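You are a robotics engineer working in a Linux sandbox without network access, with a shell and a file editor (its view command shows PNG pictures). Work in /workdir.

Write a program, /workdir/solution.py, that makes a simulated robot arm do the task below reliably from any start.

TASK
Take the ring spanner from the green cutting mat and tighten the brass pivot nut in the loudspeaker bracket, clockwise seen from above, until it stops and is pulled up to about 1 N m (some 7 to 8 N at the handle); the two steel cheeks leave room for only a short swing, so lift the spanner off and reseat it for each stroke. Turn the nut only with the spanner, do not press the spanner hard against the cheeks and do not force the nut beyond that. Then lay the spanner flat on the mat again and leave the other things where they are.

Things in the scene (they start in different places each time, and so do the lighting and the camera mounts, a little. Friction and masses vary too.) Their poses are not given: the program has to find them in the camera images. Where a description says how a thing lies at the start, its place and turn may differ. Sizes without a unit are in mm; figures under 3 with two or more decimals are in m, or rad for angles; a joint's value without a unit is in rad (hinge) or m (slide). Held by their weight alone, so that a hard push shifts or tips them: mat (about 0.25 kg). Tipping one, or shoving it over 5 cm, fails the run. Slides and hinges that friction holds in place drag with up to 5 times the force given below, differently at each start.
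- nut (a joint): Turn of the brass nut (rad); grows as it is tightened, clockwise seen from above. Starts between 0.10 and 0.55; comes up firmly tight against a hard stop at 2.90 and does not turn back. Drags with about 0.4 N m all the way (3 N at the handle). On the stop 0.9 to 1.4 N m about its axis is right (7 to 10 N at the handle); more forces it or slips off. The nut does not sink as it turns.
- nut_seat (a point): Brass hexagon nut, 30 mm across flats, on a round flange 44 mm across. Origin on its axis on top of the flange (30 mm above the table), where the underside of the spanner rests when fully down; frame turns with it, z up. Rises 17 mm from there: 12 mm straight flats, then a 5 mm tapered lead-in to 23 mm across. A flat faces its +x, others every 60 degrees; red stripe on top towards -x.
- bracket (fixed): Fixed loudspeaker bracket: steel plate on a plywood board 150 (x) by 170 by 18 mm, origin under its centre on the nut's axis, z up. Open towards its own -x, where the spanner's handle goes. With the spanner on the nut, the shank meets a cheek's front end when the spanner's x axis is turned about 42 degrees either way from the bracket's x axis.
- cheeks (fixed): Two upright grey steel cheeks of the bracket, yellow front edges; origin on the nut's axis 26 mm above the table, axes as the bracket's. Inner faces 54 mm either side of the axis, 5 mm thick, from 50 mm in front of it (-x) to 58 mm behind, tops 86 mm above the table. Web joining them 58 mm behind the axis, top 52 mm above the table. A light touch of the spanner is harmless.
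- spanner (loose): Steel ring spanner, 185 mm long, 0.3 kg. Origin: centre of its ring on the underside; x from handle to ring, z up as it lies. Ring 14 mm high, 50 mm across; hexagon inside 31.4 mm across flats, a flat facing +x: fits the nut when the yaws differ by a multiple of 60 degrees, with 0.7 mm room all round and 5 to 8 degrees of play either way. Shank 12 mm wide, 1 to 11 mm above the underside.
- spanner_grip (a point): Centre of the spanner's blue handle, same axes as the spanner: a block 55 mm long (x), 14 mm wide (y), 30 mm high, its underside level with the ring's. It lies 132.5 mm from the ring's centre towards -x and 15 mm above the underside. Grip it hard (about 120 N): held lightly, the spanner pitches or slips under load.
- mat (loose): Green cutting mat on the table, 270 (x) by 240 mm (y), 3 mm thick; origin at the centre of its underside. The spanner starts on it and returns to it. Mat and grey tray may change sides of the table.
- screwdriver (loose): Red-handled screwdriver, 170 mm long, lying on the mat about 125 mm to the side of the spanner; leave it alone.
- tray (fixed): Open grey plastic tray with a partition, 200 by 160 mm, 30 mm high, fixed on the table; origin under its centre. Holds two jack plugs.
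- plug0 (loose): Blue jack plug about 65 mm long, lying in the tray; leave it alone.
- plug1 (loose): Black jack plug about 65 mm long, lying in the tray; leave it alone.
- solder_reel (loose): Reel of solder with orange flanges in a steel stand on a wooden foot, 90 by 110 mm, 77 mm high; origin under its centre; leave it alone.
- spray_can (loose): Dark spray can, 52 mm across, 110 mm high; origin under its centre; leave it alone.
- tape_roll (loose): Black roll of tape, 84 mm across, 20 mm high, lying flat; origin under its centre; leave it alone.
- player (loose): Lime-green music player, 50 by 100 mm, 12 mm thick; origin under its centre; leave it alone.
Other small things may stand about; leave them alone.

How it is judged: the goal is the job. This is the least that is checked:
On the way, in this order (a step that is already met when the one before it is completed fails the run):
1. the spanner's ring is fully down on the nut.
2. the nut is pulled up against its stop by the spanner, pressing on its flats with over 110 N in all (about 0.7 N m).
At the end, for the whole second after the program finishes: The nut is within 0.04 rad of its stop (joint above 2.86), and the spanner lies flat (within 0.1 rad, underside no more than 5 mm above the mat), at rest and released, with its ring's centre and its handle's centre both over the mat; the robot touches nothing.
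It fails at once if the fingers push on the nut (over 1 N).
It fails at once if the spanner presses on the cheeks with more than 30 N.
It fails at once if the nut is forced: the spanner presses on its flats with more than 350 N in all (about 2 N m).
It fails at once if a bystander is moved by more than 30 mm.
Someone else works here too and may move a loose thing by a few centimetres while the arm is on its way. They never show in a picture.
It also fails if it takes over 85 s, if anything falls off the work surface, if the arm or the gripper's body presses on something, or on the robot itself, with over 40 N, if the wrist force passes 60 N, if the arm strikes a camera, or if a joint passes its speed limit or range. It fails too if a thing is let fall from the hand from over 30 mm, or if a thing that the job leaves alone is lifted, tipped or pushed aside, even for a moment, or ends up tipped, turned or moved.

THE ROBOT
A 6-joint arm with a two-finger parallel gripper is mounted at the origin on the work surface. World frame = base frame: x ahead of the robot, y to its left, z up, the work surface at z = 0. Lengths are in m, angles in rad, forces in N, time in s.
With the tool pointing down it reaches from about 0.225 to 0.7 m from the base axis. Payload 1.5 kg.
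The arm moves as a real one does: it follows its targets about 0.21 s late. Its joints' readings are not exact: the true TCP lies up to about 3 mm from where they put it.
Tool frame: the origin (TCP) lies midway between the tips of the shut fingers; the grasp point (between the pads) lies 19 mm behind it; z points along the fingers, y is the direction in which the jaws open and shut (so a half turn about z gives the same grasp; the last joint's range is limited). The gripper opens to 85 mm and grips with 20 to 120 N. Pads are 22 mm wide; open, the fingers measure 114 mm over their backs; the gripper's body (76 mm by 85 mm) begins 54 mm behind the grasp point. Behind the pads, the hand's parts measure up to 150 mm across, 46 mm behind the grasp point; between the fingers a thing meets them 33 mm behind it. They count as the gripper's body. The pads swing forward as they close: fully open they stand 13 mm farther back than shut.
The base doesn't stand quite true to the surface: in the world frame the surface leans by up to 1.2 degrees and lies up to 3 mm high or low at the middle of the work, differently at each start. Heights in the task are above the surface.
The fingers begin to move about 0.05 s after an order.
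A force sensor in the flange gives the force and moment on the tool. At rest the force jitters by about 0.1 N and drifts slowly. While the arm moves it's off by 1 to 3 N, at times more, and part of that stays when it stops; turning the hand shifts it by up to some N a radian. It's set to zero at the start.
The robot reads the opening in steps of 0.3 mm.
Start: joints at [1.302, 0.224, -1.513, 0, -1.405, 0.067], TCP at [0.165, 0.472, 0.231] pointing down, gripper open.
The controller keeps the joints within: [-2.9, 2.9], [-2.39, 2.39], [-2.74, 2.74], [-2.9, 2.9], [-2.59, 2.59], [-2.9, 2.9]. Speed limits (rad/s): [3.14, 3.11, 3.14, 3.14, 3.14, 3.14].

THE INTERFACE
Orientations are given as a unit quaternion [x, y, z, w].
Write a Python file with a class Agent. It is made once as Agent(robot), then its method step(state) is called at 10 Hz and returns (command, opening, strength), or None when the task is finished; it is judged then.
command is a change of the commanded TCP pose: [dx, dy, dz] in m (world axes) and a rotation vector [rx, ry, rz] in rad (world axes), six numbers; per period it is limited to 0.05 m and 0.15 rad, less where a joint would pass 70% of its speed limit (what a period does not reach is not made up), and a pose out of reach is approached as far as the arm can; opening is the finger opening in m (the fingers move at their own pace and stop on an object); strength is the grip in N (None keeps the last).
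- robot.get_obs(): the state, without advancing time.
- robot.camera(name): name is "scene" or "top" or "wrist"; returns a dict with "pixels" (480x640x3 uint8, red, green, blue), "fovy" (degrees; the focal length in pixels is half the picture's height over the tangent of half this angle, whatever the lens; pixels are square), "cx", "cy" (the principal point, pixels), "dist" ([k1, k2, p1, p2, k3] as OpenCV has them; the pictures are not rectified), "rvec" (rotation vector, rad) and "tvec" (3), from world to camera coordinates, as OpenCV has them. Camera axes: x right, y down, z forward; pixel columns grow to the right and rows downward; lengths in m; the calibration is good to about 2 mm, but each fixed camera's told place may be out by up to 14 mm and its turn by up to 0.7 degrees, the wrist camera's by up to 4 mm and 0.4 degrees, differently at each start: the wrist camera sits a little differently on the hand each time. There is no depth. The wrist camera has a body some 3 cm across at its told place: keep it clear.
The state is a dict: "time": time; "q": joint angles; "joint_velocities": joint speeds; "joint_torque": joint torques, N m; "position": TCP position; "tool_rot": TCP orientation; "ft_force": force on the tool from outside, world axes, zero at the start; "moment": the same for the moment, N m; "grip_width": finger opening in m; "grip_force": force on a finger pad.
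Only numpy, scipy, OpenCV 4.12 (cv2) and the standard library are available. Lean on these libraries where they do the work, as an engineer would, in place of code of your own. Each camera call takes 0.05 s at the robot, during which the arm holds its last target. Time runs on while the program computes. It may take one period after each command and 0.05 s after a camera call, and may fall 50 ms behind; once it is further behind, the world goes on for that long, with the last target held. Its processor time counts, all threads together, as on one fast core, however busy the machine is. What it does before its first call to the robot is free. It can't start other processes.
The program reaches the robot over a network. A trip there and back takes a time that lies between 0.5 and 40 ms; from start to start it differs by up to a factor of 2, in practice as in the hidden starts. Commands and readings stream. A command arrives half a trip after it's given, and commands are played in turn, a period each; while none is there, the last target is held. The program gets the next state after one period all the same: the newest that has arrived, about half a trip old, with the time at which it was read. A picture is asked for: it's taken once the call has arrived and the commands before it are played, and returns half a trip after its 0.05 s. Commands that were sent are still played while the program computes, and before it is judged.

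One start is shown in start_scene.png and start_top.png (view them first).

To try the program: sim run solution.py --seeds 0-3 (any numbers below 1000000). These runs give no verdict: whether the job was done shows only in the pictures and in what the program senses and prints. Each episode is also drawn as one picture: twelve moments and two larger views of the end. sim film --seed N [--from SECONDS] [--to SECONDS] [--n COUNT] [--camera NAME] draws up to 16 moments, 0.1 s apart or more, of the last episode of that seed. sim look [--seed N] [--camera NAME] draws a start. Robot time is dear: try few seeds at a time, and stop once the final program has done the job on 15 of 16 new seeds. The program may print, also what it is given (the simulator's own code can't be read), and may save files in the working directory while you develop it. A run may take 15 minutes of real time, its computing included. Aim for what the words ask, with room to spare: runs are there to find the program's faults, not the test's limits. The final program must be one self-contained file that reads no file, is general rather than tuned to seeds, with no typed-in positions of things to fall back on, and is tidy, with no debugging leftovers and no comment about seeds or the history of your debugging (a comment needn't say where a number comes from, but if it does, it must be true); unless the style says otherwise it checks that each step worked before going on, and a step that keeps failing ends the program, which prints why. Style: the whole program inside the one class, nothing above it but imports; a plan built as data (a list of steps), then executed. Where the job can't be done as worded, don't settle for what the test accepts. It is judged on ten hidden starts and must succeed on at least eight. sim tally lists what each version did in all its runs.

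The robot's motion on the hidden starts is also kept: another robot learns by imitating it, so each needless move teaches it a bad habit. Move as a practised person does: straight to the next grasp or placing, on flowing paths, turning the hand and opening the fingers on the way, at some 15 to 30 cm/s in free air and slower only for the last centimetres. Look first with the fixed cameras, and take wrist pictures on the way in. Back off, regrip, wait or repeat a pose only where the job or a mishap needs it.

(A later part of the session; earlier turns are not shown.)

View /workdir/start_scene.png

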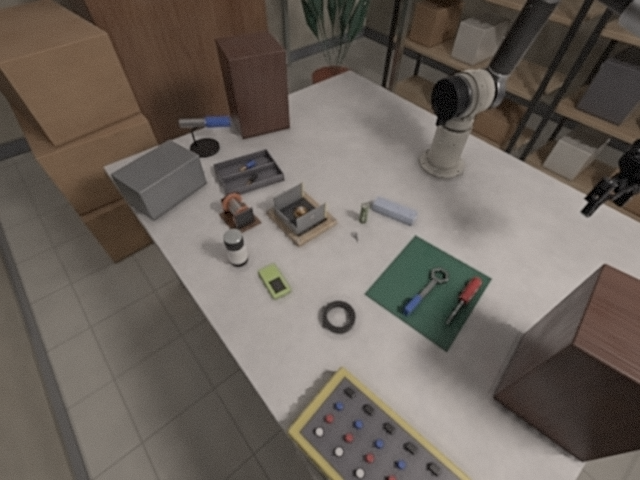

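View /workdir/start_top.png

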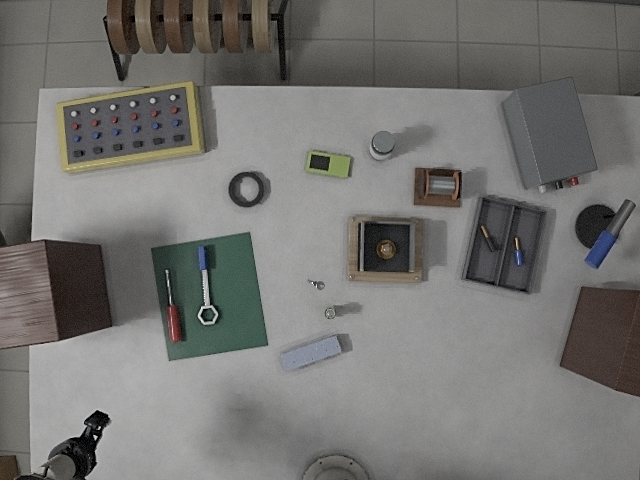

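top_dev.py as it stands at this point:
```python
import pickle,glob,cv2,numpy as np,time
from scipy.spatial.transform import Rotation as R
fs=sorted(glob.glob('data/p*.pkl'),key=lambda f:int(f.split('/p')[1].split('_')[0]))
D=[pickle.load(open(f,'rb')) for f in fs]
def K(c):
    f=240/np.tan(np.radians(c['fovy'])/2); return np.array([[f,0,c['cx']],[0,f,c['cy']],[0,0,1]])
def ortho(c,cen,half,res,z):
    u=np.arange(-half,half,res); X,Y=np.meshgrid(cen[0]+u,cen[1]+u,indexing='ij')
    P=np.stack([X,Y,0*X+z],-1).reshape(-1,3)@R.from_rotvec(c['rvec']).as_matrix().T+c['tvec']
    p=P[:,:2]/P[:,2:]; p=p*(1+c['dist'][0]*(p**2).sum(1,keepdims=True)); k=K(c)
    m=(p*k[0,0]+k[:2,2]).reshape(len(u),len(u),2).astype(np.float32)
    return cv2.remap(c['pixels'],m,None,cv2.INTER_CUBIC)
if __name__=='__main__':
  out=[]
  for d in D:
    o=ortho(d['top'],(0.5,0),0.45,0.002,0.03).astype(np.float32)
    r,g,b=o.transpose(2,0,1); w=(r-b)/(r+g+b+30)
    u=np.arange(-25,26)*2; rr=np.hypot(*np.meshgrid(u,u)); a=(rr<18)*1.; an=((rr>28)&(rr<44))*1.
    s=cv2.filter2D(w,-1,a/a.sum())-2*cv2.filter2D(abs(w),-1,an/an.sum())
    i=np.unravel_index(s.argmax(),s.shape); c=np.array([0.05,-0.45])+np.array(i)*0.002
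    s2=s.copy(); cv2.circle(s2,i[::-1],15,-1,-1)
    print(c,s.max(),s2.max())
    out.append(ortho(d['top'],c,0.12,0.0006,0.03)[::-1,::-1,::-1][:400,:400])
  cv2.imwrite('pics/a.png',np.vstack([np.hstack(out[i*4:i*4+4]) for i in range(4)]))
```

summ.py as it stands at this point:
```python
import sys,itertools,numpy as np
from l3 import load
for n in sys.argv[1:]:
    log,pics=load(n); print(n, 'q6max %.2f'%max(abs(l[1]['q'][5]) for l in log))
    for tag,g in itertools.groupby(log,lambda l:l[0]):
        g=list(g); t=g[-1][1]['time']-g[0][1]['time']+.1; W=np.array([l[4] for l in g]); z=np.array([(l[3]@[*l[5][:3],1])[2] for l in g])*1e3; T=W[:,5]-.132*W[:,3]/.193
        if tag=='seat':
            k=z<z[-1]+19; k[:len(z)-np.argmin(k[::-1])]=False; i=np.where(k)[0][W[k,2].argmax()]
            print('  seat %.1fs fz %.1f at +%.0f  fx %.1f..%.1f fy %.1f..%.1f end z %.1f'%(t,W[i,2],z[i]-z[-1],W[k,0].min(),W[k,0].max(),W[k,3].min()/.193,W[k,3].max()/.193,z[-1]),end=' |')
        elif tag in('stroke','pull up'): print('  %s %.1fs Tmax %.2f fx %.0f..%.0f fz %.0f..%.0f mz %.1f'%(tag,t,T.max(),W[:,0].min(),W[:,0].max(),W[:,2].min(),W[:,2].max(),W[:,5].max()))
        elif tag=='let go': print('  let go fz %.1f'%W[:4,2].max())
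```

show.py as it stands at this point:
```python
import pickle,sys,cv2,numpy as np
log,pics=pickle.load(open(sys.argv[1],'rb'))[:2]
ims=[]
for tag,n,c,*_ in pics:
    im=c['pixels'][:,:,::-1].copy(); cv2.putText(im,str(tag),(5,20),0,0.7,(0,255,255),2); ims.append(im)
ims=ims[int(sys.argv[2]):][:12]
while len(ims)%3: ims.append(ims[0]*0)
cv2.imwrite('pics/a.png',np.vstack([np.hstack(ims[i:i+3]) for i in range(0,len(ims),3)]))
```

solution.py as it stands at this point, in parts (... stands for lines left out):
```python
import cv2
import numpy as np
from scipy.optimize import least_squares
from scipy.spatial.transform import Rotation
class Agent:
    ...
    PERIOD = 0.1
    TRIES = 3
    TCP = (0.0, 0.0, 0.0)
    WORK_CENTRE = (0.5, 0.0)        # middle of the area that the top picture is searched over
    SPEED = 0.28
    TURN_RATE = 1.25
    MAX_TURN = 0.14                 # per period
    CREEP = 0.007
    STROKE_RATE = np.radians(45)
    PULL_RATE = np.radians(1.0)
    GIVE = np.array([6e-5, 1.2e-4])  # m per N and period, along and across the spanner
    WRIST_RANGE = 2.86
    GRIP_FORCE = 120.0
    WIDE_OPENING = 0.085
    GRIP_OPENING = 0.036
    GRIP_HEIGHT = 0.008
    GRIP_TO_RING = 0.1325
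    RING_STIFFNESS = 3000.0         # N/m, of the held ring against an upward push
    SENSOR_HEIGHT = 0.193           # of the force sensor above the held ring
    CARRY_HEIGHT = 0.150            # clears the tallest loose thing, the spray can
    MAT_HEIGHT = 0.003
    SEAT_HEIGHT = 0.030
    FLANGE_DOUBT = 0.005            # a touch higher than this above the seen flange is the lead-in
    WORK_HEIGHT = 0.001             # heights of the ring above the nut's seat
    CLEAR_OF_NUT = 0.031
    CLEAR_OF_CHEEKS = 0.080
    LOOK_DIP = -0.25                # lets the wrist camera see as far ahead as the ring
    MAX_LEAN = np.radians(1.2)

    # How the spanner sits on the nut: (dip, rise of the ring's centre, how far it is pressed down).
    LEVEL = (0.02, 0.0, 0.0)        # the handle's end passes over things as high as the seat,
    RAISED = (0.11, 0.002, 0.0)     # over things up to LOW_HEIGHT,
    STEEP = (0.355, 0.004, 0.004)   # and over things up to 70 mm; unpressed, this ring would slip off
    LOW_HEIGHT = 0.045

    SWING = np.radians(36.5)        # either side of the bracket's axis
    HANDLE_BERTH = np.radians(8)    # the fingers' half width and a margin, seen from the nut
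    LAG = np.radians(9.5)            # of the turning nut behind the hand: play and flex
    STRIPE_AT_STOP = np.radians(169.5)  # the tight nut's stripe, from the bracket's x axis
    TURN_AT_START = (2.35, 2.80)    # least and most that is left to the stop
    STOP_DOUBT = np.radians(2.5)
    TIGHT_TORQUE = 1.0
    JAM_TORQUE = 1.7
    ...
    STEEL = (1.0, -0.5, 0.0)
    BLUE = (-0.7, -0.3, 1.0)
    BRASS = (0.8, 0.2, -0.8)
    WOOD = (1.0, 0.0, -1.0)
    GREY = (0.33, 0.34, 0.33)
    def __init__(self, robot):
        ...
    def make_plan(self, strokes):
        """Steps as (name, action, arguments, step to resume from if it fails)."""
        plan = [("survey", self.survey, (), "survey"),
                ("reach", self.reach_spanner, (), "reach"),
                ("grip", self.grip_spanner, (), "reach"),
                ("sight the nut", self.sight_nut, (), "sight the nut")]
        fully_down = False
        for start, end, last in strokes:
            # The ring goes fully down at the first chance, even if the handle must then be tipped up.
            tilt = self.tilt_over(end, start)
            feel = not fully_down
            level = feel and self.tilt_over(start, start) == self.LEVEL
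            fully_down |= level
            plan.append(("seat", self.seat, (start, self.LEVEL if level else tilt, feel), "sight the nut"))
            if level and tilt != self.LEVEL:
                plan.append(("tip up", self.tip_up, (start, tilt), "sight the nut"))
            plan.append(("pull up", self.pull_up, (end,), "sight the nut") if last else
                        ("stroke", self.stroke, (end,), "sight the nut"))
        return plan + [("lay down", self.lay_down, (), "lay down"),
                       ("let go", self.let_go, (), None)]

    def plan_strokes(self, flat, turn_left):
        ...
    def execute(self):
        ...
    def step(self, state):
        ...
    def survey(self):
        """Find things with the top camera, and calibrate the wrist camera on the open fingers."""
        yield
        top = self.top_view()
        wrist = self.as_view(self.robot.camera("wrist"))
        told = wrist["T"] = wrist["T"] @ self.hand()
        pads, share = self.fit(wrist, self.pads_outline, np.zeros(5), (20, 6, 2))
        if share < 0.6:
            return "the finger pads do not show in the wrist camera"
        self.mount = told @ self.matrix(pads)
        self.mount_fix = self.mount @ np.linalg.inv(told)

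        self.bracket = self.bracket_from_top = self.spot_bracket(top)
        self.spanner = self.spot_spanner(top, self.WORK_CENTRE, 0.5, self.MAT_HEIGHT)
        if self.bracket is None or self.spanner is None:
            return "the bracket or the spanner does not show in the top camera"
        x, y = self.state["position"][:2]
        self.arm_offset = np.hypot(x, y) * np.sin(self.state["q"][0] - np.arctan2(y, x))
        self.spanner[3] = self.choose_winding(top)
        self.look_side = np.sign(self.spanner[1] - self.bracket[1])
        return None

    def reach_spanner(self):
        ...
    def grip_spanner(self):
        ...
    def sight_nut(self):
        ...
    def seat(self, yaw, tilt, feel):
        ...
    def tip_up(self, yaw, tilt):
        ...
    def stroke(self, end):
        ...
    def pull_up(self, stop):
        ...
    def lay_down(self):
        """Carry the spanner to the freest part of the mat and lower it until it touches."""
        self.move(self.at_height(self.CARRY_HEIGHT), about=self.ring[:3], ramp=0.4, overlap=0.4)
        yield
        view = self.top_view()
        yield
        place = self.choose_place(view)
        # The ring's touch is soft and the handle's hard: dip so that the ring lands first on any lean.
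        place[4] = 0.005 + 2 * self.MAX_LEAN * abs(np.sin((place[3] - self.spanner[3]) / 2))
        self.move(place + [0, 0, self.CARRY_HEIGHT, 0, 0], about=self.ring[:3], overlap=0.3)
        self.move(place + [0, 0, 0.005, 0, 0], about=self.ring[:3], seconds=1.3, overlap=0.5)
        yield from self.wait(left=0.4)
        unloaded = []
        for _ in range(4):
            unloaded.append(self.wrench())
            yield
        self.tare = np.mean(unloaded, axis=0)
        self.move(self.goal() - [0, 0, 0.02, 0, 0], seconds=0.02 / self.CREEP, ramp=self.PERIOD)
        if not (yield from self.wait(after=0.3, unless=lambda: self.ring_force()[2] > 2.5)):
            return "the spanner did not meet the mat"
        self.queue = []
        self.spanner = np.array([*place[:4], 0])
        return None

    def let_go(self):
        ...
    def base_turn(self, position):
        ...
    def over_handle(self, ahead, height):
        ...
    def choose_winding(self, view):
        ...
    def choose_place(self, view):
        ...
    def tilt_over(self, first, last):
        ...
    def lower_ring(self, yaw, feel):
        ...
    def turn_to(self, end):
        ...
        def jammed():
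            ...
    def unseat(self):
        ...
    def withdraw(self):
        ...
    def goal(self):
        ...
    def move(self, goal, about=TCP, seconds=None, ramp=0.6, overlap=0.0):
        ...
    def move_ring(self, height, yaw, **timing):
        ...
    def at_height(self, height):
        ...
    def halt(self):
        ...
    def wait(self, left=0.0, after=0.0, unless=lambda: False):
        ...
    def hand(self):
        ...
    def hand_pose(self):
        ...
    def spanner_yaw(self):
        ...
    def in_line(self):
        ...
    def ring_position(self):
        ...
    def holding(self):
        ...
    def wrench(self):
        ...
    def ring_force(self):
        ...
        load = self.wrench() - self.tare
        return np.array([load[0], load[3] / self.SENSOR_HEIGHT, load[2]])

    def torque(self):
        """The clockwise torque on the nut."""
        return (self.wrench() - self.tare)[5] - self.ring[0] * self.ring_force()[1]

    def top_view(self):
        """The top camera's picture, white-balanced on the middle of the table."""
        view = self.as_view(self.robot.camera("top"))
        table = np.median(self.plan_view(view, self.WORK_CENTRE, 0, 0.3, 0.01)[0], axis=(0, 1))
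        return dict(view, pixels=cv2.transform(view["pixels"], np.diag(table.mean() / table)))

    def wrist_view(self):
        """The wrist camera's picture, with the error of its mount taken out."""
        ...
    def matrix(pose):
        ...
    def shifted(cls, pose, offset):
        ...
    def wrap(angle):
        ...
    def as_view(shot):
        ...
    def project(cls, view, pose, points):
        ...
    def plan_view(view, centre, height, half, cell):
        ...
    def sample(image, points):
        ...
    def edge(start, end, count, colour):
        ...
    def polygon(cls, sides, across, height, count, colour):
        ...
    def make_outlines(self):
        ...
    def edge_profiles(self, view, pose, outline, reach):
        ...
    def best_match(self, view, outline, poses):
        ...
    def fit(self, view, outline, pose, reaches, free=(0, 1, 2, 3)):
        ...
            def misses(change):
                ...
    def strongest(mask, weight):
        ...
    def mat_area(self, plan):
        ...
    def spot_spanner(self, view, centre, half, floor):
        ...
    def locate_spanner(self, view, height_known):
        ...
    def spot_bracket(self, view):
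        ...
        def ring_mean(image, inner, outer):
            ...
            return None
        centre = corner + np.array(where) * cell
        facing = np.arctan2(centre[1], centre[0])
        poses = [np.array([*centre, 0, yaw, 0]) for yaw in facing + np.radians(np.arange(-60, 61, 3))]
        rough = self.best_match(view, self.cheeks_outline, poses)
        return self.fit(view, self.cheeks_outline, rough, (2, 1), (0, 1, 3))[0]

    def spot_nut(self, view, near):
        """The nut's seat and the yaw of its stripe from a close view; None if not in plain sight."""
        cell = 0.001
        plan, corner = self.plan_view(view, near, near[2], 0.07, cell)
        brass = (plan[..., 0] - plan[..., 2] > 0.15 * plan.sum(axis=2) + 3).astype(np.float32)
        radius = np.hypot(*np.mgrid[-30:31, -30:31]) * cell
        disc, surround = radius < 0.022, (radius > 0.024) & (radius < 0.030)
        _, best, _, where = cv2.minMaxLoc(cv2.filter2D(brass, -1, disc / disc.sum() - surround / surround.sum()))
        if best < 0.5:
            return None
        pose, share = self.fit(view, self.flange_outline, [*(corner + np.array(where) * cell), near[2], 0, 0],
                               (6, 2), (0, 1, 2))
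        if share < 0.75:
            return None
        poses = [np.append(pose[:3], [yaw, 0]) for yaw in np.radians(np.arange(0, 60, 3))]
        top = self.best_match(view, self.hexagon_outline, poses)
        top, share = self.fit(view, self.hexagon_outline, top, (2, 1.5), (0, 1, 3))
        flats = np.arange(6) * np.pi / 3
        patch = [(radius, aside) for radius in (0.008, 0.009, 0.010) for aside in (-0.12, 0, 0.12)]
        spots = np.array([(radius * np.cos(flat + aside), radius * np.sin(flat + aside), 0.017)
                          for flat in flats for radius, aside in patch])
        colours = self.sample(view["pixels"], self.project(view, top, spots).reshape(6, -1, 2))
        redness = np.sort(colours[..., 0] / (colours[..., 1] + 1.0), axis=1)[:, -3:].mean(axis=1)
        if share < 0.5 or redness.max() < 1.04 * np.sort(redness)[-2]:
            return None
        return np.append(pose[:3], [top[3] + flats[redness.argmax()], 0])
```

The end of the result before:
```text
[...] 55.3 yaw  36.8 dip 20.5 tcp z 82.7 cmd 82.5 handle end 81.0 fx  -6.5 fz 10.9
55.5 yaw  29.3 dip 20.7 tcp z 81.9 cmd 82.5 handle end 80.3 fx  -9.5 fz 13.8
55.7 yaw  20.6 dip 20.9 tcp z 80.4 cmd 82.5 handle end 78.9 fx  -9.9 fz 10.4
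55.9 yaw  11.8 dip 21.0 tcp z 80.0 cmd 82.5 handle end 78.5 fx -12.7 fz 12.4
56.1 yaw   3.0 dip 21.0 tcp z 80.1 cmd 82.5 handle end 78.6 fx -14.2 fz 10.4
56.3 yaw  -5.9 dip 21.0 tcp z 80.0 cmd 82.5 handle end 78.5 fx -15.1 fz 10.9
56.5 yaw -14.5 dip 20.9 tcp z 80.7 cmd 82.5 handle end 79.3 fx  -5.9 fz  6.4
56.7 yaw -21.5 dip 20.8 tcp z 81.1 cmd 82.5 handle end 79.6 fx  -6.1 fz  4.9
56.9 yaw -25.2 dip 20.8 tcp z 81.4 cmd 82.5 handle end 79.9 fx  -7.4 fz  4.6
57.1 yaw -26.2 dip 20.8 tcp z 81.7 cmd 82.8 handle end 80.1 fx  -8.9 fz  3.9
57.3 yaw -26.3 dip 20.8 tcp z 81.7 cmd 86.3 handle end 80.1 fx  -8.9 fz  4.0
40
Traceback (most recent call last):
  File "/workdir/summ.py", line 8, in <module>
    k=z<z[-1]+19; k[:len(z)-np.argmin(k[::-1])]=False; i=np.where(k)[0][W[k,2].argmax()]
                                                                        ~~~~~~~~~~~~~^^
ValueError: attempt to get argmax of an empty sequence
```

```bash
cd /workdir && cat > ob.py <<'E'
import pickle,re,cv2,numpy as np
from solution import Agent
from top_dev import D
txt=open('snap.txt').read()
S=[(int(s),pickle.load(open(f,'rb'))) for s,f in re.findall(r'seed (\d+): .*?(d2/\w+.pkl)',txt,re.S)]+[(-i,d) for i,d in enumerate(D)]
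def agent(d):
    class R:
        def camera(s,n): return d[n]
    return Agent(R())
if __name__=='__main__':
  ims=[];ims2=[]
  for s,d in S:
    a=agent(d); v=a.top_view(); b=a.spot_bracket(v)
    cen=b[:2]-0.13*np.array([np.cos(b[3]),np.sin(b[3])])
    p,c=a.plan_view(v,cen,0.05,0.13,0.001); im=np.clip(p[...,::-1]*1.3,0,255).astype(np.uint8)
    o=tuple(((b[:2]-c)*1000).astype(int)); y=np.degrees(b[3])+180
    cv2.ellipse(im,o,(160,160),0,y-42,y+42,(0,0,255),1); cv2.putText(im,str(s),(5,20),0,.6,(0,255,255),2); ims.append(im)
  cv2.imwrite('pics/a.png',np.vstack([np.hstack(ims[i:i+8]) for i in range(0,56,8)]))
E
python3 ob.py
```

View /workdir/pics/a.png

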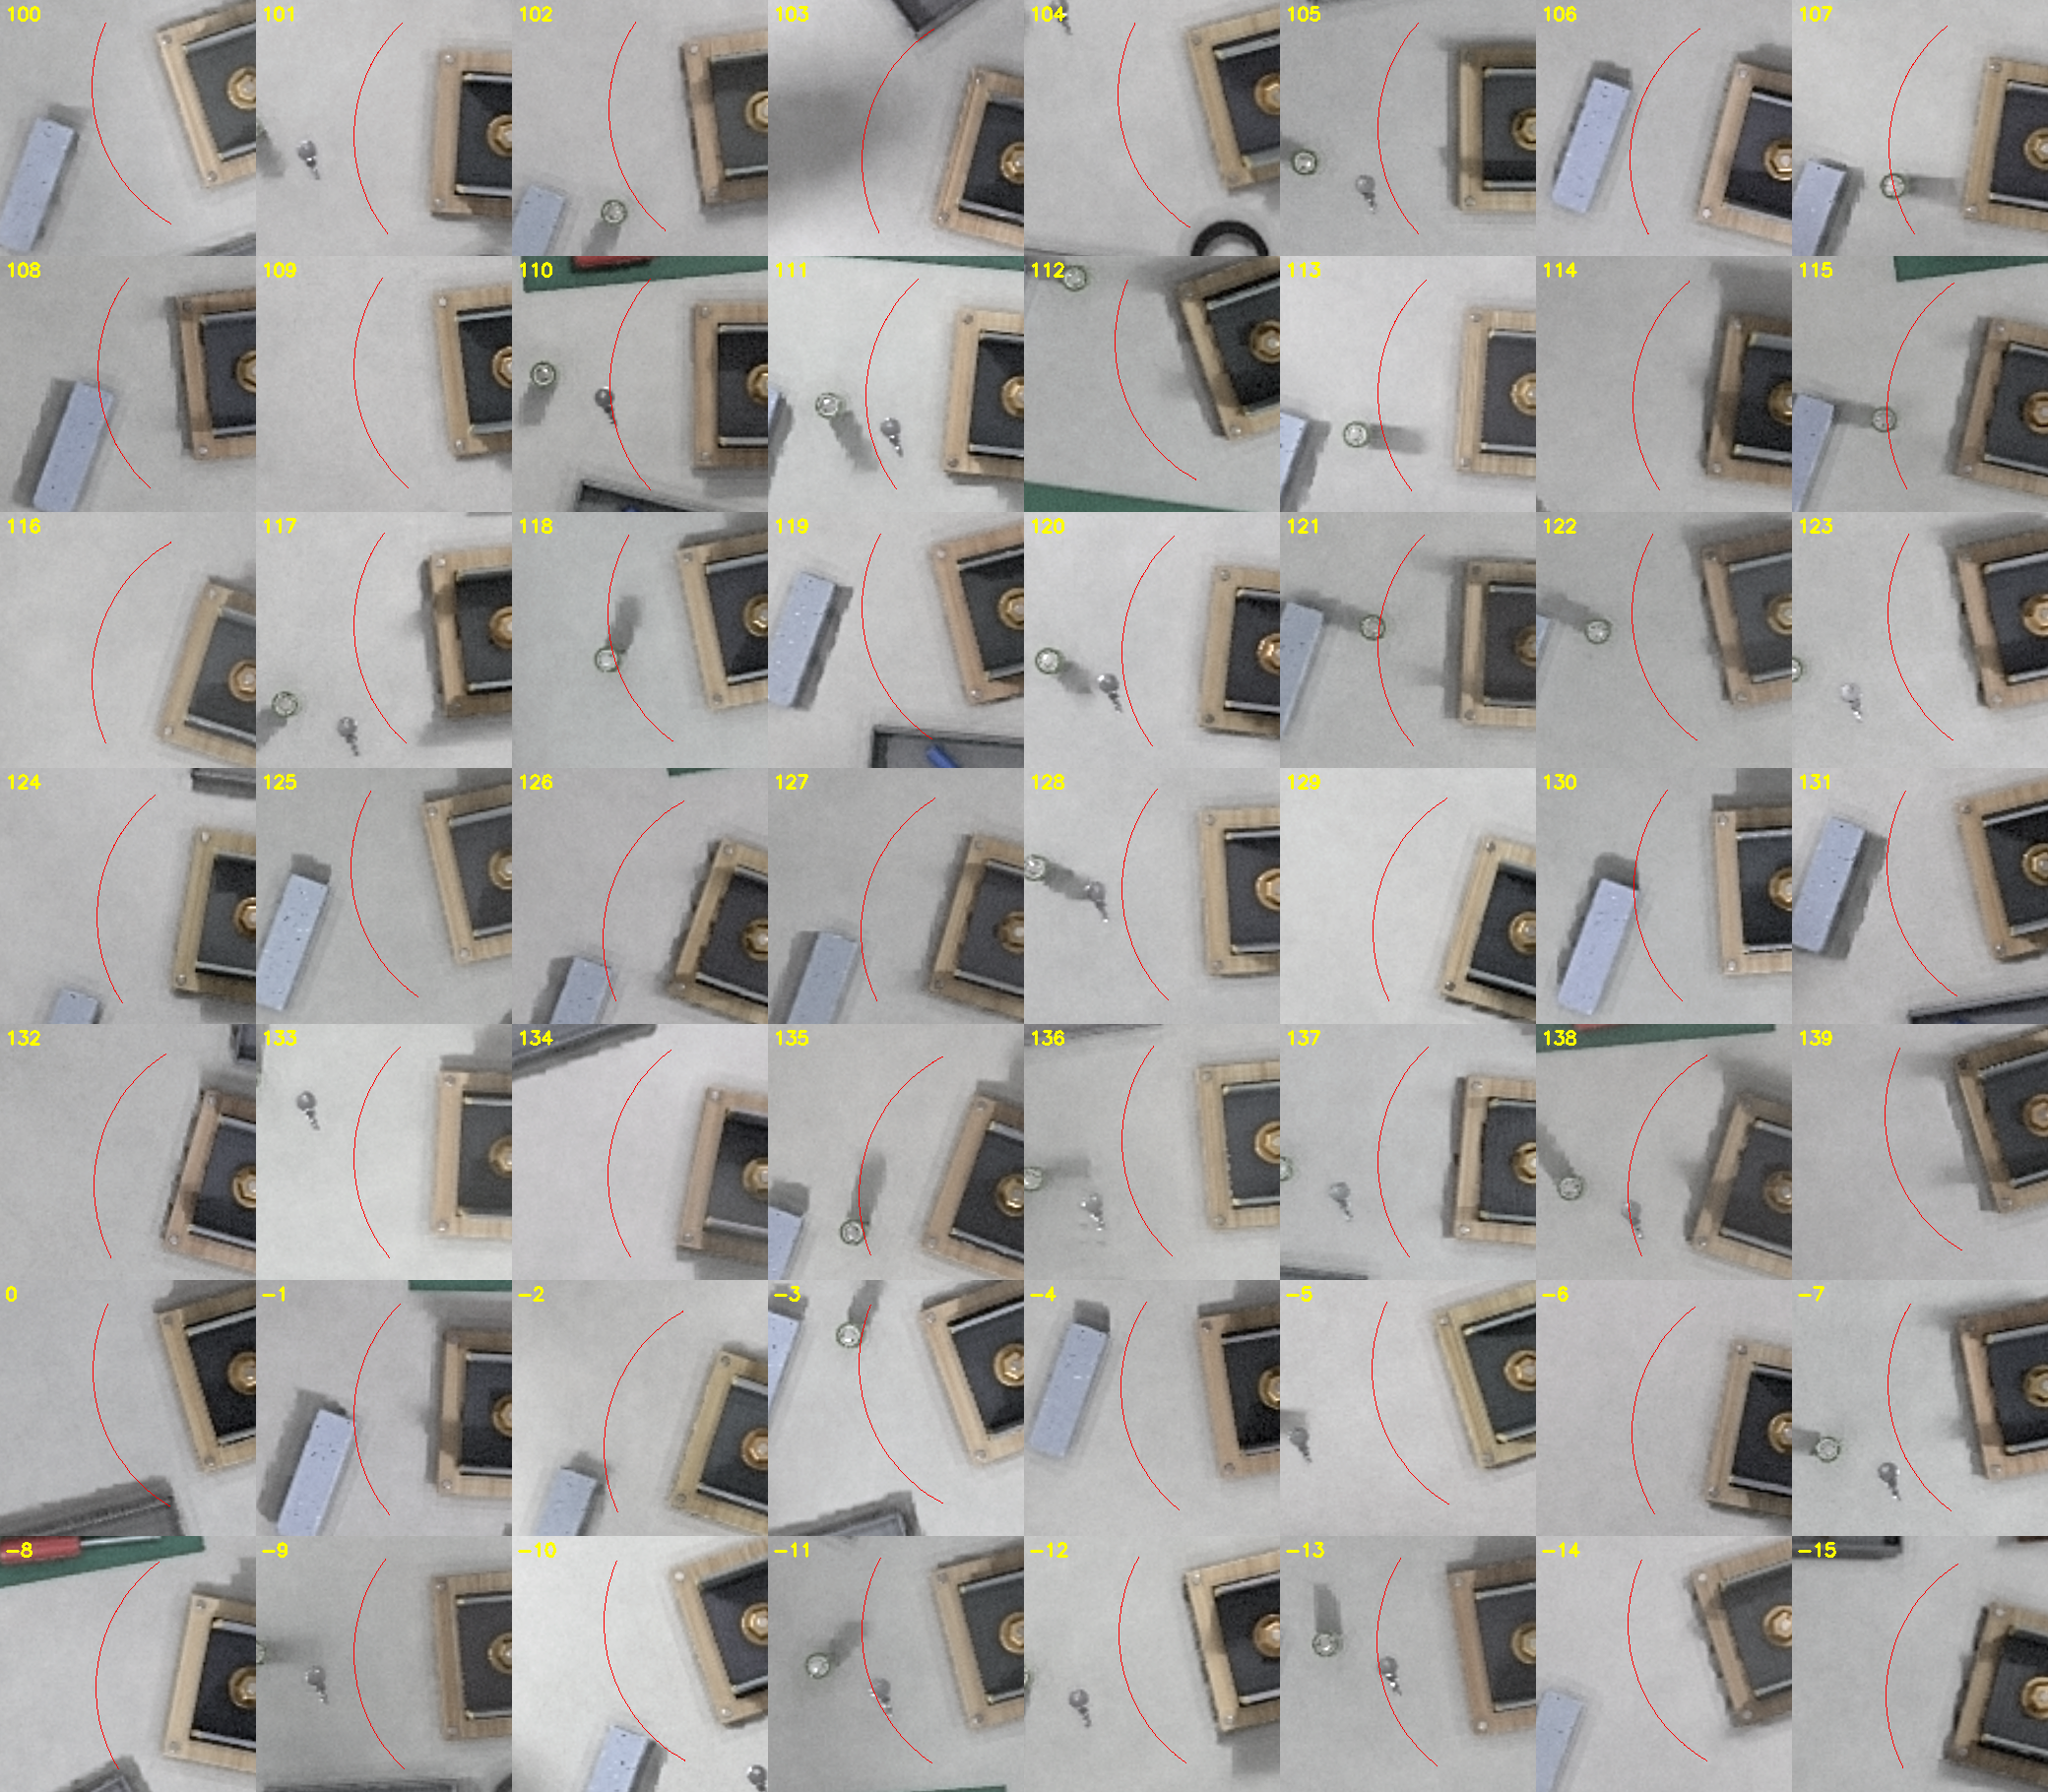

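```bash
cd /workdir && cat > ob2.py <<'E'
from ob import *
def bal(a,n):
    view=a.as_view(a.robot.camera(n)); table=np.median(a.plan_view(view,a.WORK_CENTRE,0,0.3,0.01)[0],axis=(0,1))
    return dict(view,pixels=cv2.transform(view['pixels'],np.diag(table.mean()/table)))
ims=[]
for s,d in S:
    if s not in (107,108,115,118,121,135,-3,126,130,111,138,119,103,128): continue
    a=agent(d); v=a.top_view(); b=a.spot_bracket(v); cen=a.shifted(b,(-.17,0,0)); col=[]
    for n,h in(('top',.05),('scene',0)):
        p,c=a.plan_view(bal(a,n),cen,h,0.14,0.002); p=cv2.blur(p,(3,3)); ch=np.ptp(p,axis=2)/(p.sum(axis=2)+30)
        m=cv2.applyColorMap(np.clip(ch*255/.08,0,255).astype(np.uint8),cv2.COLORMAP_JET)
        col+=[p[...,::-1].astype(np.uint8),m]
    ims.append(cv2.resize(np.vstack(col),None,fx=1.7,fy=1.7))
cv2.imwrite('pics/a.png',np.vstack([np.hstack(ims[:7]),np.hstack(ims[7:])]))
E
python3 ob2.py
```

View /workdir/pics/a.png

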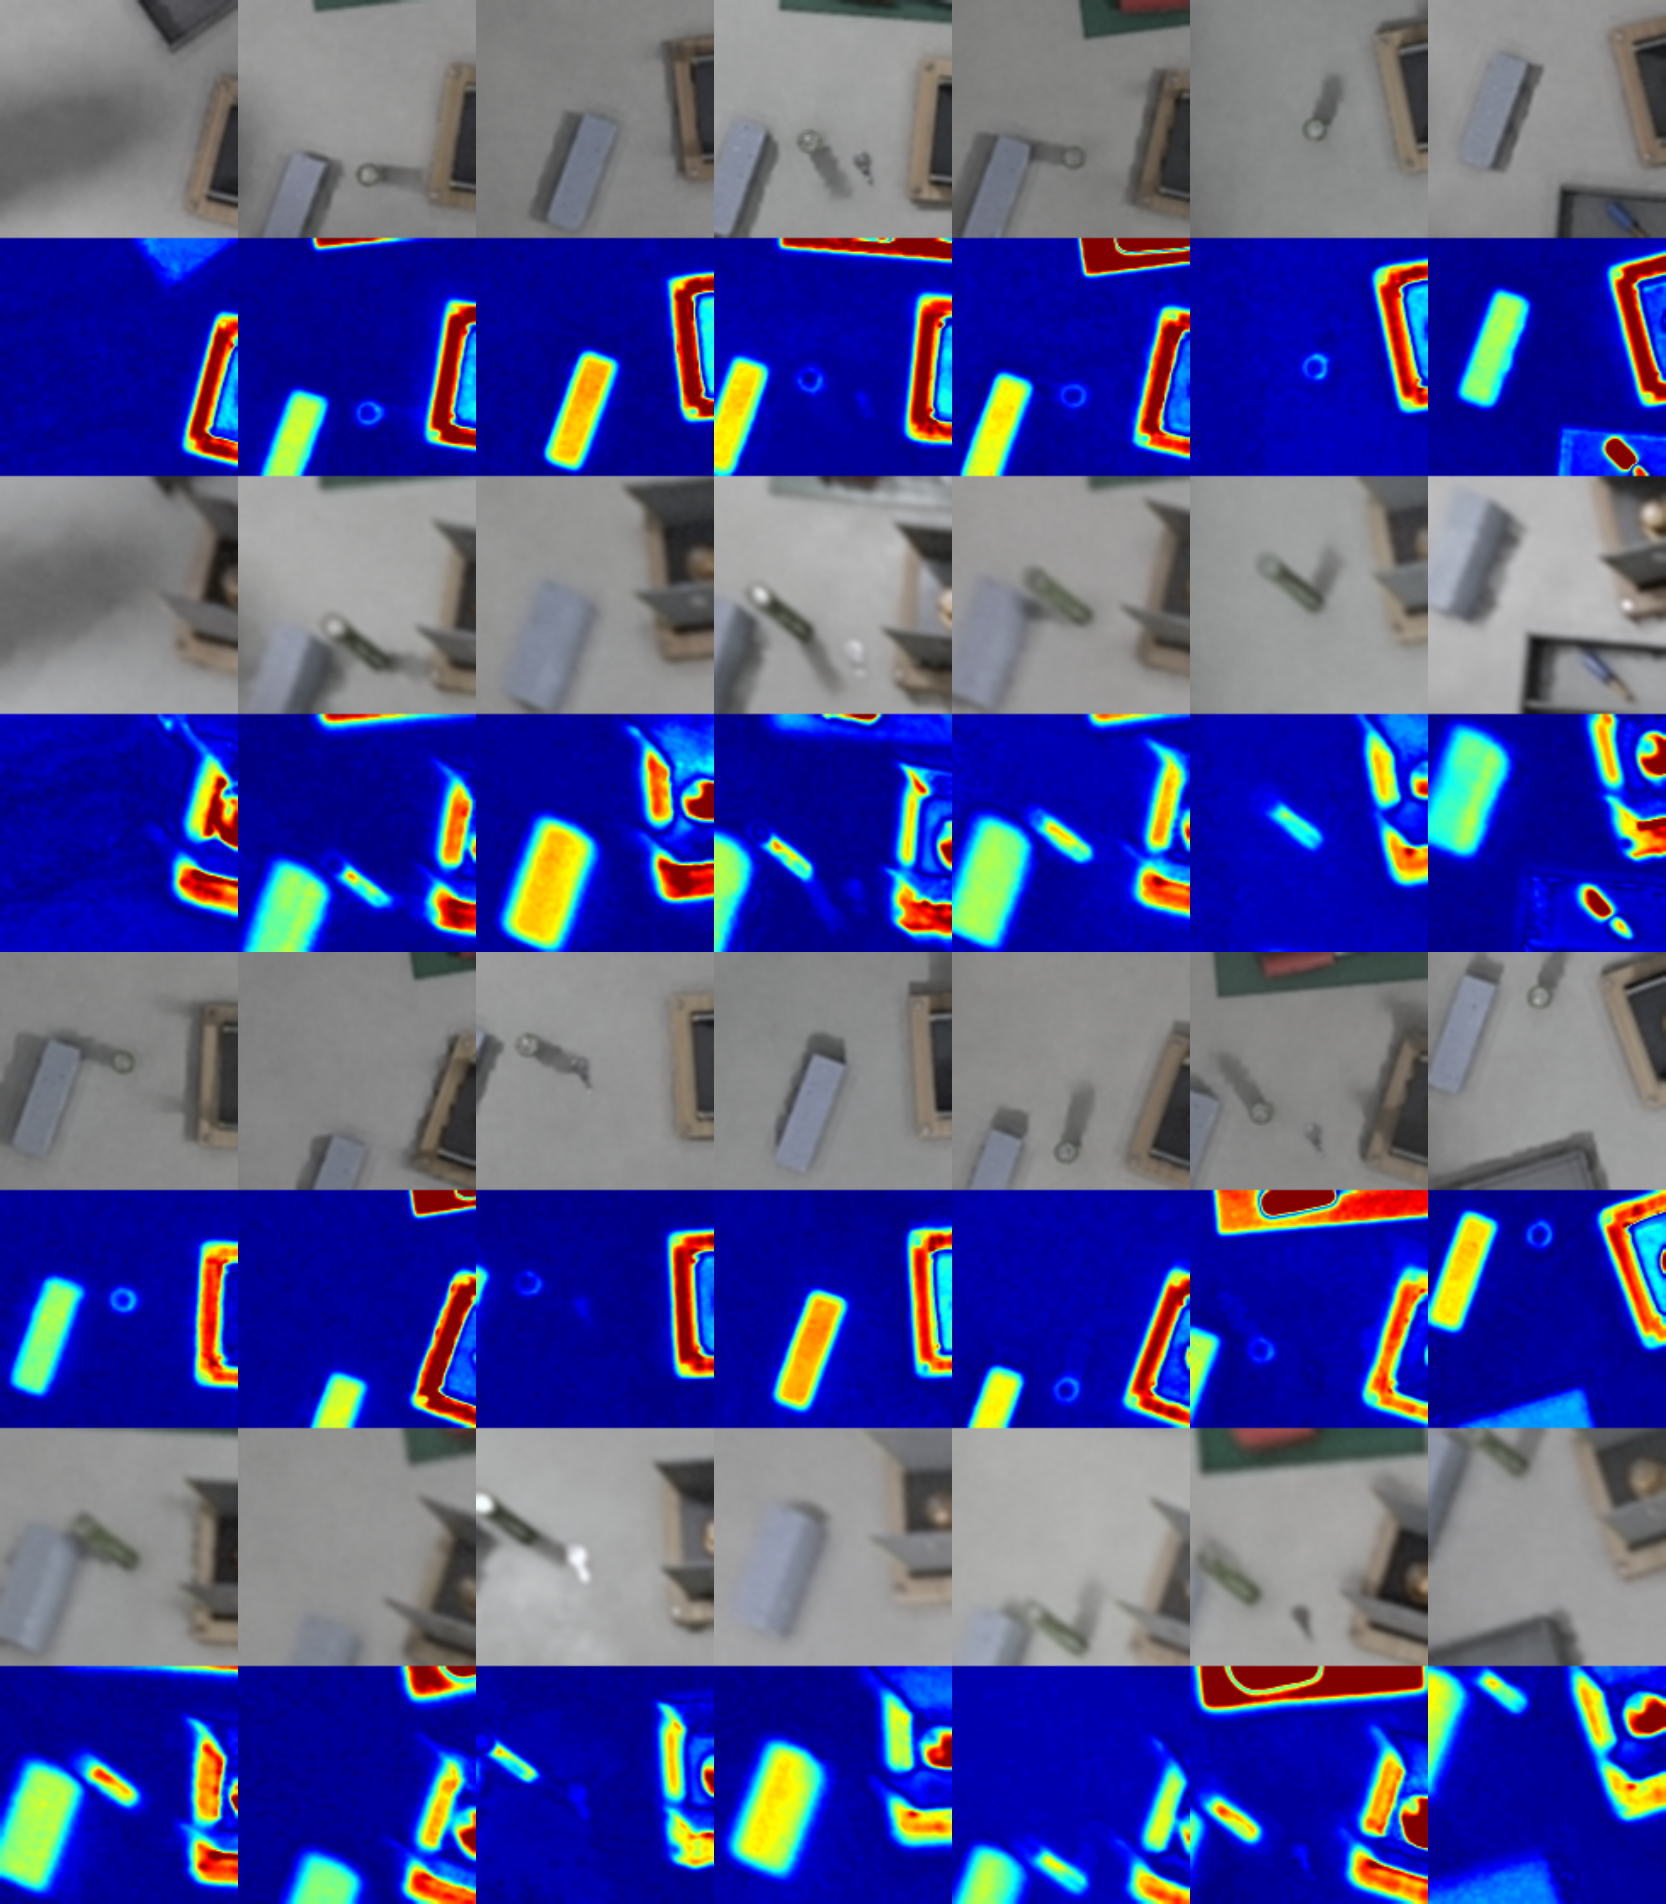

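```bash
cd /workdir && python3 - <<'E'
s=open('solution.py').read()
def r(a,b,n=1):
    global s
    assert s.count(a)==n,(a,s.count(a))
    s=s.replace(a,b)
r('''    LEVEL = (0.02, 0.0, 0.0)        # the handle's end passes over things as high as the seat,
    RAISED = (0.11, 0.002, 0.0)     # over things up to LOW_HEIGHT,
    STEEP = (0.355, 0.004, 0.004)   # and over things up to 70 mm; unpressed, this ring would slip off
    LOW_HEIGHT = 0.045
''','''    LEVEL = (0.02, 0.0, 0.0)        # the handle's end passes over things up to 30 mm high,
    RAISED = (0.11, 0.002, 0.0)     # up to 45 mm,
    STEEP = (0.323, 0.004, 0.004)   # or up to 70 mm; any steeper, or unpressed, the ring slips off
    HANDLE_REACH = (0.125, 0.167)   # from the nut's axis: beyond the board, to just past the handle's end
''')
r("np.radians(8)    # the fingers'","np.radians(9)    # the fingers'")
r('''            # The ring goes fully down at the first chance, even if the handle must then be tipped up.
            tilt = self.tilt_over(end, start)
            feel = not fully_down
            level = feel and self.tilt_over(start, start) == self.LEVEL
            fully_down |= level
            plan.append(("seat", self.seat, (start, self.LEVEL if level else tilt, feel), "sight the nut"))
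            if level and tilt != self.LEVEL:
''','''            # The ring goes fully down at the first chance, and a steep one holds best if seated level.
            tilt = self.tilt_over(end, start)
            seat_tilt = tilt if fully_down and tilt != self.STEEP else self.tilt_over(start, start)
            plan.append(("seat", self.seat, (start, seat_tilt, not fully_down), "sight the nut"))
            fully_down |= seat_tilt == self.LEVEL
            if tilt != seat_tilt:
''')
r("top = self.top_view()","top = self.fixed_view(\"top\")")
r("view = self.top_view()","view = self.fixed_view(\"top\")")
r('''    def top_view(self):
        """The top camera's picture, white-balanced on the middle of the table."""
        view = self.as_view(self.robot.camera("top"))''','''    def fixed_view(self, name):
        """A fixed camera's picture, white-balanced on the middle of the table."""
        view = self.as_view(self.robot.camera(name))''')
r('''        x, y = self.state["position"][:2]
''','''        self.obstacles = self.spot_obstacles(top, self.fixed_view("scene"))
        x, y = self.state["position"][:2]
''')
r("Find things with the top camera,","Find things with the fixed cameras,")
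r('''    def spot_nut(self''','''    def coloured_patches(self, view, height, least):
        """The points of each coloured patch in front of the bracket, seen as if at a height."""
        cell = 0.002
        plan, corner = self.plan_view(view, self.shifted(self.bracket, (-0.15, 0, 0)), height, 0.25, cell)
        plan = cv2.blur(plan, (3, 3))
        coloured = np.ptp(plan, axis=2) > least * (plan.sum(axis=2) + 30)
        coloured = cv2.morphologyEx(coloured.astype(np.uint8), cv2.MORPH_CLOSE, np.ones((3, 3)))
        _, labels, stats, _ = cv2.connectedComponentsWithStats(coloured)
        return [corner + np.argwhere(labels == label)[:, ::-1] * cell
                for label in 1 + np.flatnonzero(stats[1:, cv2.CC_STAT_AREA] > 20)]

    def spot_obstacles(self, top, scene):
        """What stands in the handle's swing, as (the spanner's yaw, the tilt needed there).

        The top camera shows where a thing is; its height makes it look longer to the scene camera.
        """
        slanted = self.coloured_patches(scene, 0, 0.022)
        eye = np.linalg.inv(scene["T"])[:2, 3]
        obstacles = []
        for patch in self.coloured_patches(top, 0.05, 0.010):
            to_nut = self.bracket[:2] - patch
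            yaws, distance = np.arctan2(to_nut[:, 1], to_nut[:, 0]), np.linalg.norm(to_nut, axis=1)
            within = ((distance > self.HANDLE_REACH[0]) & (distance < self.HANDLE_REACH[1])
                      & (np.abs(self.wrap(yaws - self.bracket[3])) < self.SWING + self.HANDLE_BERTH))
            gaps = [np.linalg.norm(other - patch.mean(axis=0), axis=1).min() for other in slanted]
            if not within.any() or min(gaps, default=np.inf) > 0.03:
                continue
            length, slanted_length = (np.ptp(np.linalg.norm(points - eye, axis=1))
                                      for points in (patch, slanted[np.argmin(gaps)]))
            # A slender thing counts as tall, since a bare metal top adds nothing to its length.
            if slanted_length - length > 0.015:
                tilt = self.STEEP if slanted_length - length > min(length, 0.06) else self.RAISED
                obstacles += [(yaw, tilt) for yaw in yaws[within]]
        return obstacles

    def spot_nut(self''')
open('solution.py','w').write(s)
E
sed -i "s/\.top_view()/.fixed_view('top')/" ob.py wb.py
sed 's/^            # A slender thing/            print("   len %.0f %.0f gap %.0f n %d rmin %.0f"%(length*1e3,slanted_length*1e3,min(gaps)*1e3,len(patch),distance[within].min()*1e3))\n&/' solution.py > sp.py
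cat > ob3.py <<'E'
import ob,sp,time,numpy as np
ob.Agent=sp.Agent
for s,d in ob.S:
    a=ob.agent(d); v=a.fixed_view('top'); a.bracket=a.spot_bracket(v); t=time.process_time(); o=a.spot_obstacles(v,a.fixed_view('scene')); t=time.process_time()-t
    if o: y=np.degrees([x[0]-a.bracket[3] for x in o]); print(s,{x[1][0] for x in o},'%.0f..%.0f  %.3fs'%(y.min(),y.max(),t))
E
python3 ob3.py
```

```text
   len 157 28 gap 21 n 5829 rmin 165
   len 31 63 gap 1 n 142 rmin 140
107 {0.323} -28..-18  0.027s
   len 75 98 gap 1 n 1852 rmin 144
108 {0.11} -17..2  0.029s
   len 273 270 gap 1 n 9940 rmin 147
   len 254 219 gap 0 n 9242 rmin 164
   len 32 71 gap 13 n 125 rmin 148
115 {0.323} -20..-11  0.031s
   len 31 62 gap 0 n 169 rmin 149
118 {0.323} -10..2  0.026s
   len 219 43 gap 7 n 6931 rmin 152
   len 33 75 gap 4 n 208 rmin 149
121 {0.323} -1..9  0.026s
   len 73 90 gap 1 n 1810 rmin 151
126 {0.11} -41..-26  0.027s
   len 70 85 gap 11 n 1797 rmin 161
   len 72 94 gap 4 n 1915 rmin 152
130 {0.11} -9..6  0.027s
   len 238 87 gap 1 n 7277 rmin 166
   len 30 65 gap 1 n 155 rmin 154
135 {0.323} -37..-27  0.027s
   len 73 92 gap 1 n 1873 rmin 156
-1 {0.11} -16..-3  0.028s
   len 30 60 gap 20 n 141 rmin 157
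-3 {0.11} 26..35  0.027s
   len 281 282 gap 1 n 11438 rmin 155
   len 220 84 gap 21 n 4773 rmin 162
   len 73 88 gap 1 n 1790 rmin 163
-10 {0.11} -29..-22  0.026s
```

```bash
cd /workdir && python3 - <<'E'
s=open('solution.py').read()
def r(a,b,n=1):
    global s
    assert s.count(a)==n,(a,s.count(a))
    s=s.replace(a,b)
r("slanted_length - length > 0.015","slanted_length - length > 0.005")
r("min(length, 0.06)","min(0.6 * length, 0.05)")
r("default=np.inf) > 0.03:","default=np.inf) > 0.035:")
open('solution.py','w').write(s)
E
cp solution.py sp.py; python3 ob3.py; rm ex/g_*; cat solution.py dev_tail.py > dev.py; sim run dev.py --seeds 0,108,118,135 | grep -v spanner\ \\[; sim tally | tail -2;  python3 summ.py ex/g_*
```

```text
107 {0.323} -28..-18  0.026s
108 {0.11} -17..2  0.024s
115 {0.323} -20..-11  0.033s
118 {0.323} -10..2  0.031s
121 {0.323} -1..9  0.029s
126 {0.11} -41..-26  0.028s
127 {0.11} -25..-19  0.025s
130 {0.11} -9..6  0.025s
135 {0.323} -37..-27  0.031s
-1 {0.11} -16..-3  0.024s
-3 {0.323} 26..35  0.025s
-10 {0.11} -29..-22  0.025s
seed 0: ran (51.42 s)
  peaks (forces smoothed over 0.04 s; joint_speed as a share of its limit): {'wrist_N': 24.37, 'joint_speed': 0.43}
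  printed:
    ex/g_591_51.pkl
    8.4 strokes [ 14.1 -36.5  33.  -36.5  33.  -20. ] bracket yaw -19.1 top -19.9 seat [579.7  47.3  35.7] ring [132.1  -0.8  -9.2  -0.7   0. ]
    23.3 s: step 'seat' failed: the ring did not settle on the flange (+4 mm, 6 N)
    24.7 strokes [ 33.3 -36.5  33.  -20. ] bracket yaw -19.2 top -19.9 seat [580.4  48.1  34.7] ring [132.1  -0.8  -9.2  -0.7   0. ]
    32.2 s: step 'stroke' failed: the ring turned without the nut
    34.0 strokes [ 23.3 -36.5  33.  -20. ] bracket yaw -19.3 top -19.9 seat [580.5  48.2  34.6] ring [132.1  -0.8  -9.2  -0.7   0. ]
    41.2 s: step 'stroke' failed: the ring turned without the nut
    42.9 strokes [ 23.  -36.5  33.  -20. ] bracket yaw -19.4 top -19.9 seat [580.5  48.2  34.4] ring [132.1  -0.8  -9.2  -0.7   0. ]
    50.1 s: step 'stroke' failed: the ring turned without the nut
    Giving up.
seed 108: ran (37.12 s)
  peaks (forces smoothed over 0.04 s; joint_speed as a share of its limit): {'wrist_N': 16.17, 'joint_speed': 0.41}
  printed:
    ex/g_507_-28.pkl
    6.3 strokes [  6.1 -36.5  33.  -36.5  33.  -20. ] bracket yaw -5.8 top -6.1 seat [510.  -21.3  32.3] ring [131.5  -0.3  -9.2  -0.2   0. ]
    Nut dragged with 0.95 N m and was pulled up to 1.08 N m, -0.4 degrees from where its stop was expected.
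    Done: the nut is tight and the spanner is back on the mat.
seed 118: ran (57.29 s)
  peaks (forces smoothed over 0.04 s; joint_speed as a share of its limit): {'wrist_N': 18.6, 'joint_speed': 0.52}
  printed:
    ex/g_570_-25.pkl
    7.7 strokes [ 14.6 -36.5  33.  -36.5  33.  -20. ] bracket yaw -11.1 top -11.6 seat [573.1 -29.6  29.3] ring [133.4  -0.6  -9.3  -0.4   0. ]
    40.2 s: step 'pull up' failed: the nut did not come up against its stop
    41.4 strokes [  3.1 -20. ] bracket yaw -11.2 top -11.6 seat [572.7 -29.   29.8] ring [133.4  -0.6  -9.3  -0.4   0. ]
    Nut dragged with 1.10 N m and was pulled up to 1.24 N m, +0.0 degrees from where its stop was expected.
    Done: the nut is tight and the spanner is back on the mat.
seed 135: ran (51.59 s)
  peaks (forces smoothed over 0.04 s; joint_speed as a share of its limit): {'wrist_N': 19.05, 'joint_speed': 0.53}
  printed:
    ex/g_573_-28.pkl
    8.5 strokes [ 30.2 -36.5  33.  -36.5  33.  -20. ] bracket yaw 19.6 top 19.8 seat [579.1 -22.8  30. ] ring [133.   -1.3  -8.9  -0.4   0. ]
    32.9 s: step 'pull up' failed: the ring turned without the nut
    34.0 strokes [ 33.7 -20. ] bracket yaw 19.6 top 19.8 seat [579.3 -22.7  29.9] ring [133.   -1.3  -8.9  -0.4   0. ]
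    Nut dragged with 1.16 N m and was pulled up to 1.33 N m, -0.2 degrees from where its stop was expected.
    Done: the nut is tight and the spanner is back on the mat.
seed 0 drawn, picture: /workdir/pics/film_119_0.png
seed 108 drawn, picture: /workdir/pics/film_119_108.png
seed 118 drawn, picture: /workdir/pics/film_119_118.png
seed 135 drawn, picture: /workdir/pics/film_119_135.png
4 run
version 21, dev.py: 4 runs, on seeds 0,108,118,135; peak wrist force 24 N, highest fall 0 mm, largest shift of a thing to be left alone 0 mm
The program as it stands hasn't run.
ex/g_507_-28.pkl q6max 1.14
  seat 5.1s fz 10.1 at +6  fx -10.5..2.7 fy -0.3..0.1 end z 30.9 |  stroke 2.6s Tmax 1.06 fx 1..7 fz -3..6 mz 1.6
  seat 4.2s fz 2.2 at +0  fx -0.3..0.9 fy -0.2..0.1 end z 28.3 |  stroke 3.1s Tmax 1.08 fx -10..9 fz -7..3 mz 1.1
  seat 3.1s fz 0.4 at +3  fx -0.6..0.6 fy -0.0..0.2 end z 34.5 |  pull up 5.2s Tmax 1.08 fx -9..9 fz -5..4 mz 1.3
  let go fz 3.9
ex/g_570_-25.pkl q6max 2.53
  seat 3.8s fz 2.3 at +0  fx -0.9..0.2 fy -0.1..0.5 end z 28.9 |  stroke 2.9s Tmax 1.15 fx -8..10 fz 2..12 mz 1.4
  seat 3.6s fz 0.9 at +8  fx 0.1..1.3 fy -0.1..1.2 end z 32.9 |  stroke 3.3s Tmax 1.19 fx -12..8 fz -0..12 mz 1.1
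  seat 3.6s fz 0.1 at +6  fx -0.1..0.6 fy -0.3..0.1 end z 32.9 |  pull up 13.1s Tmax 1.21 fx -13..13 fz -1..12 mz 0.8
  seat 4.0s fz 1.8 at +1  fx -3.9..0.1 fy -1.1..0.1 end z 32.2 |  pull up 4.9s Tmax 1.24 fx -11..-4 fz 3..7 mz 0.9
  let go fz 3.3
ex/g_573_-28.pkl q6max 2.86
  seat 3.8s fz 4.2 at +10  fx -0.5..15.4 fy -0.1..1.9 end z 30.0 |  stroke 3.3s Tmax 1.21 fx -11..12 fz 1..12 mz 0.9
  seat 3.7s fz 4.0 at +5  fx -2.9..0.6 fy -3.2..0.0 end z 33.7 |  stroke 3.3s Tmax 1.20 fx -12..11 fz -1..10 mz 0.5
  seat 5.0s fz 10.6 at +1  fx -10.4..0.6 fy -1.0..1.2 end z 34.2 |  pull up 3.1s Tmax 1.02 fx -10..12 fz -3..13 mz 0.9
  seat 4.3s fz 1.6 at +1  fx -0.3..7.4 fy -0.3..0.2 end z 26.0 |  pull up 5.4s Tmax 1.32 fx -12..2 fz 2..10 mz 0.8
  let go fz 6.6
ex/g_591_51.pkl q6max 1.30
  seat 4.6s fz 2.9 at +0  fx 0.2..7.8 fy -0.2..0.1 end z 30.6 |  stroke 2.8s Tmax 0.89 fx 3..21 fz -4..7 mz 1.2
Traceback (most recent call last):
  File "/workdir/summ.py", line 8, in <module>
    k=z<z[-1]+19; k[:len(z)-np.argmin(k[::-1])]=False; i=np.where(k)[0][W[k,2].argmax()]
                                                                        ~~~~~~~~~~~~~^^
ValueError: attempt to get argmax of an empty sequence
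```

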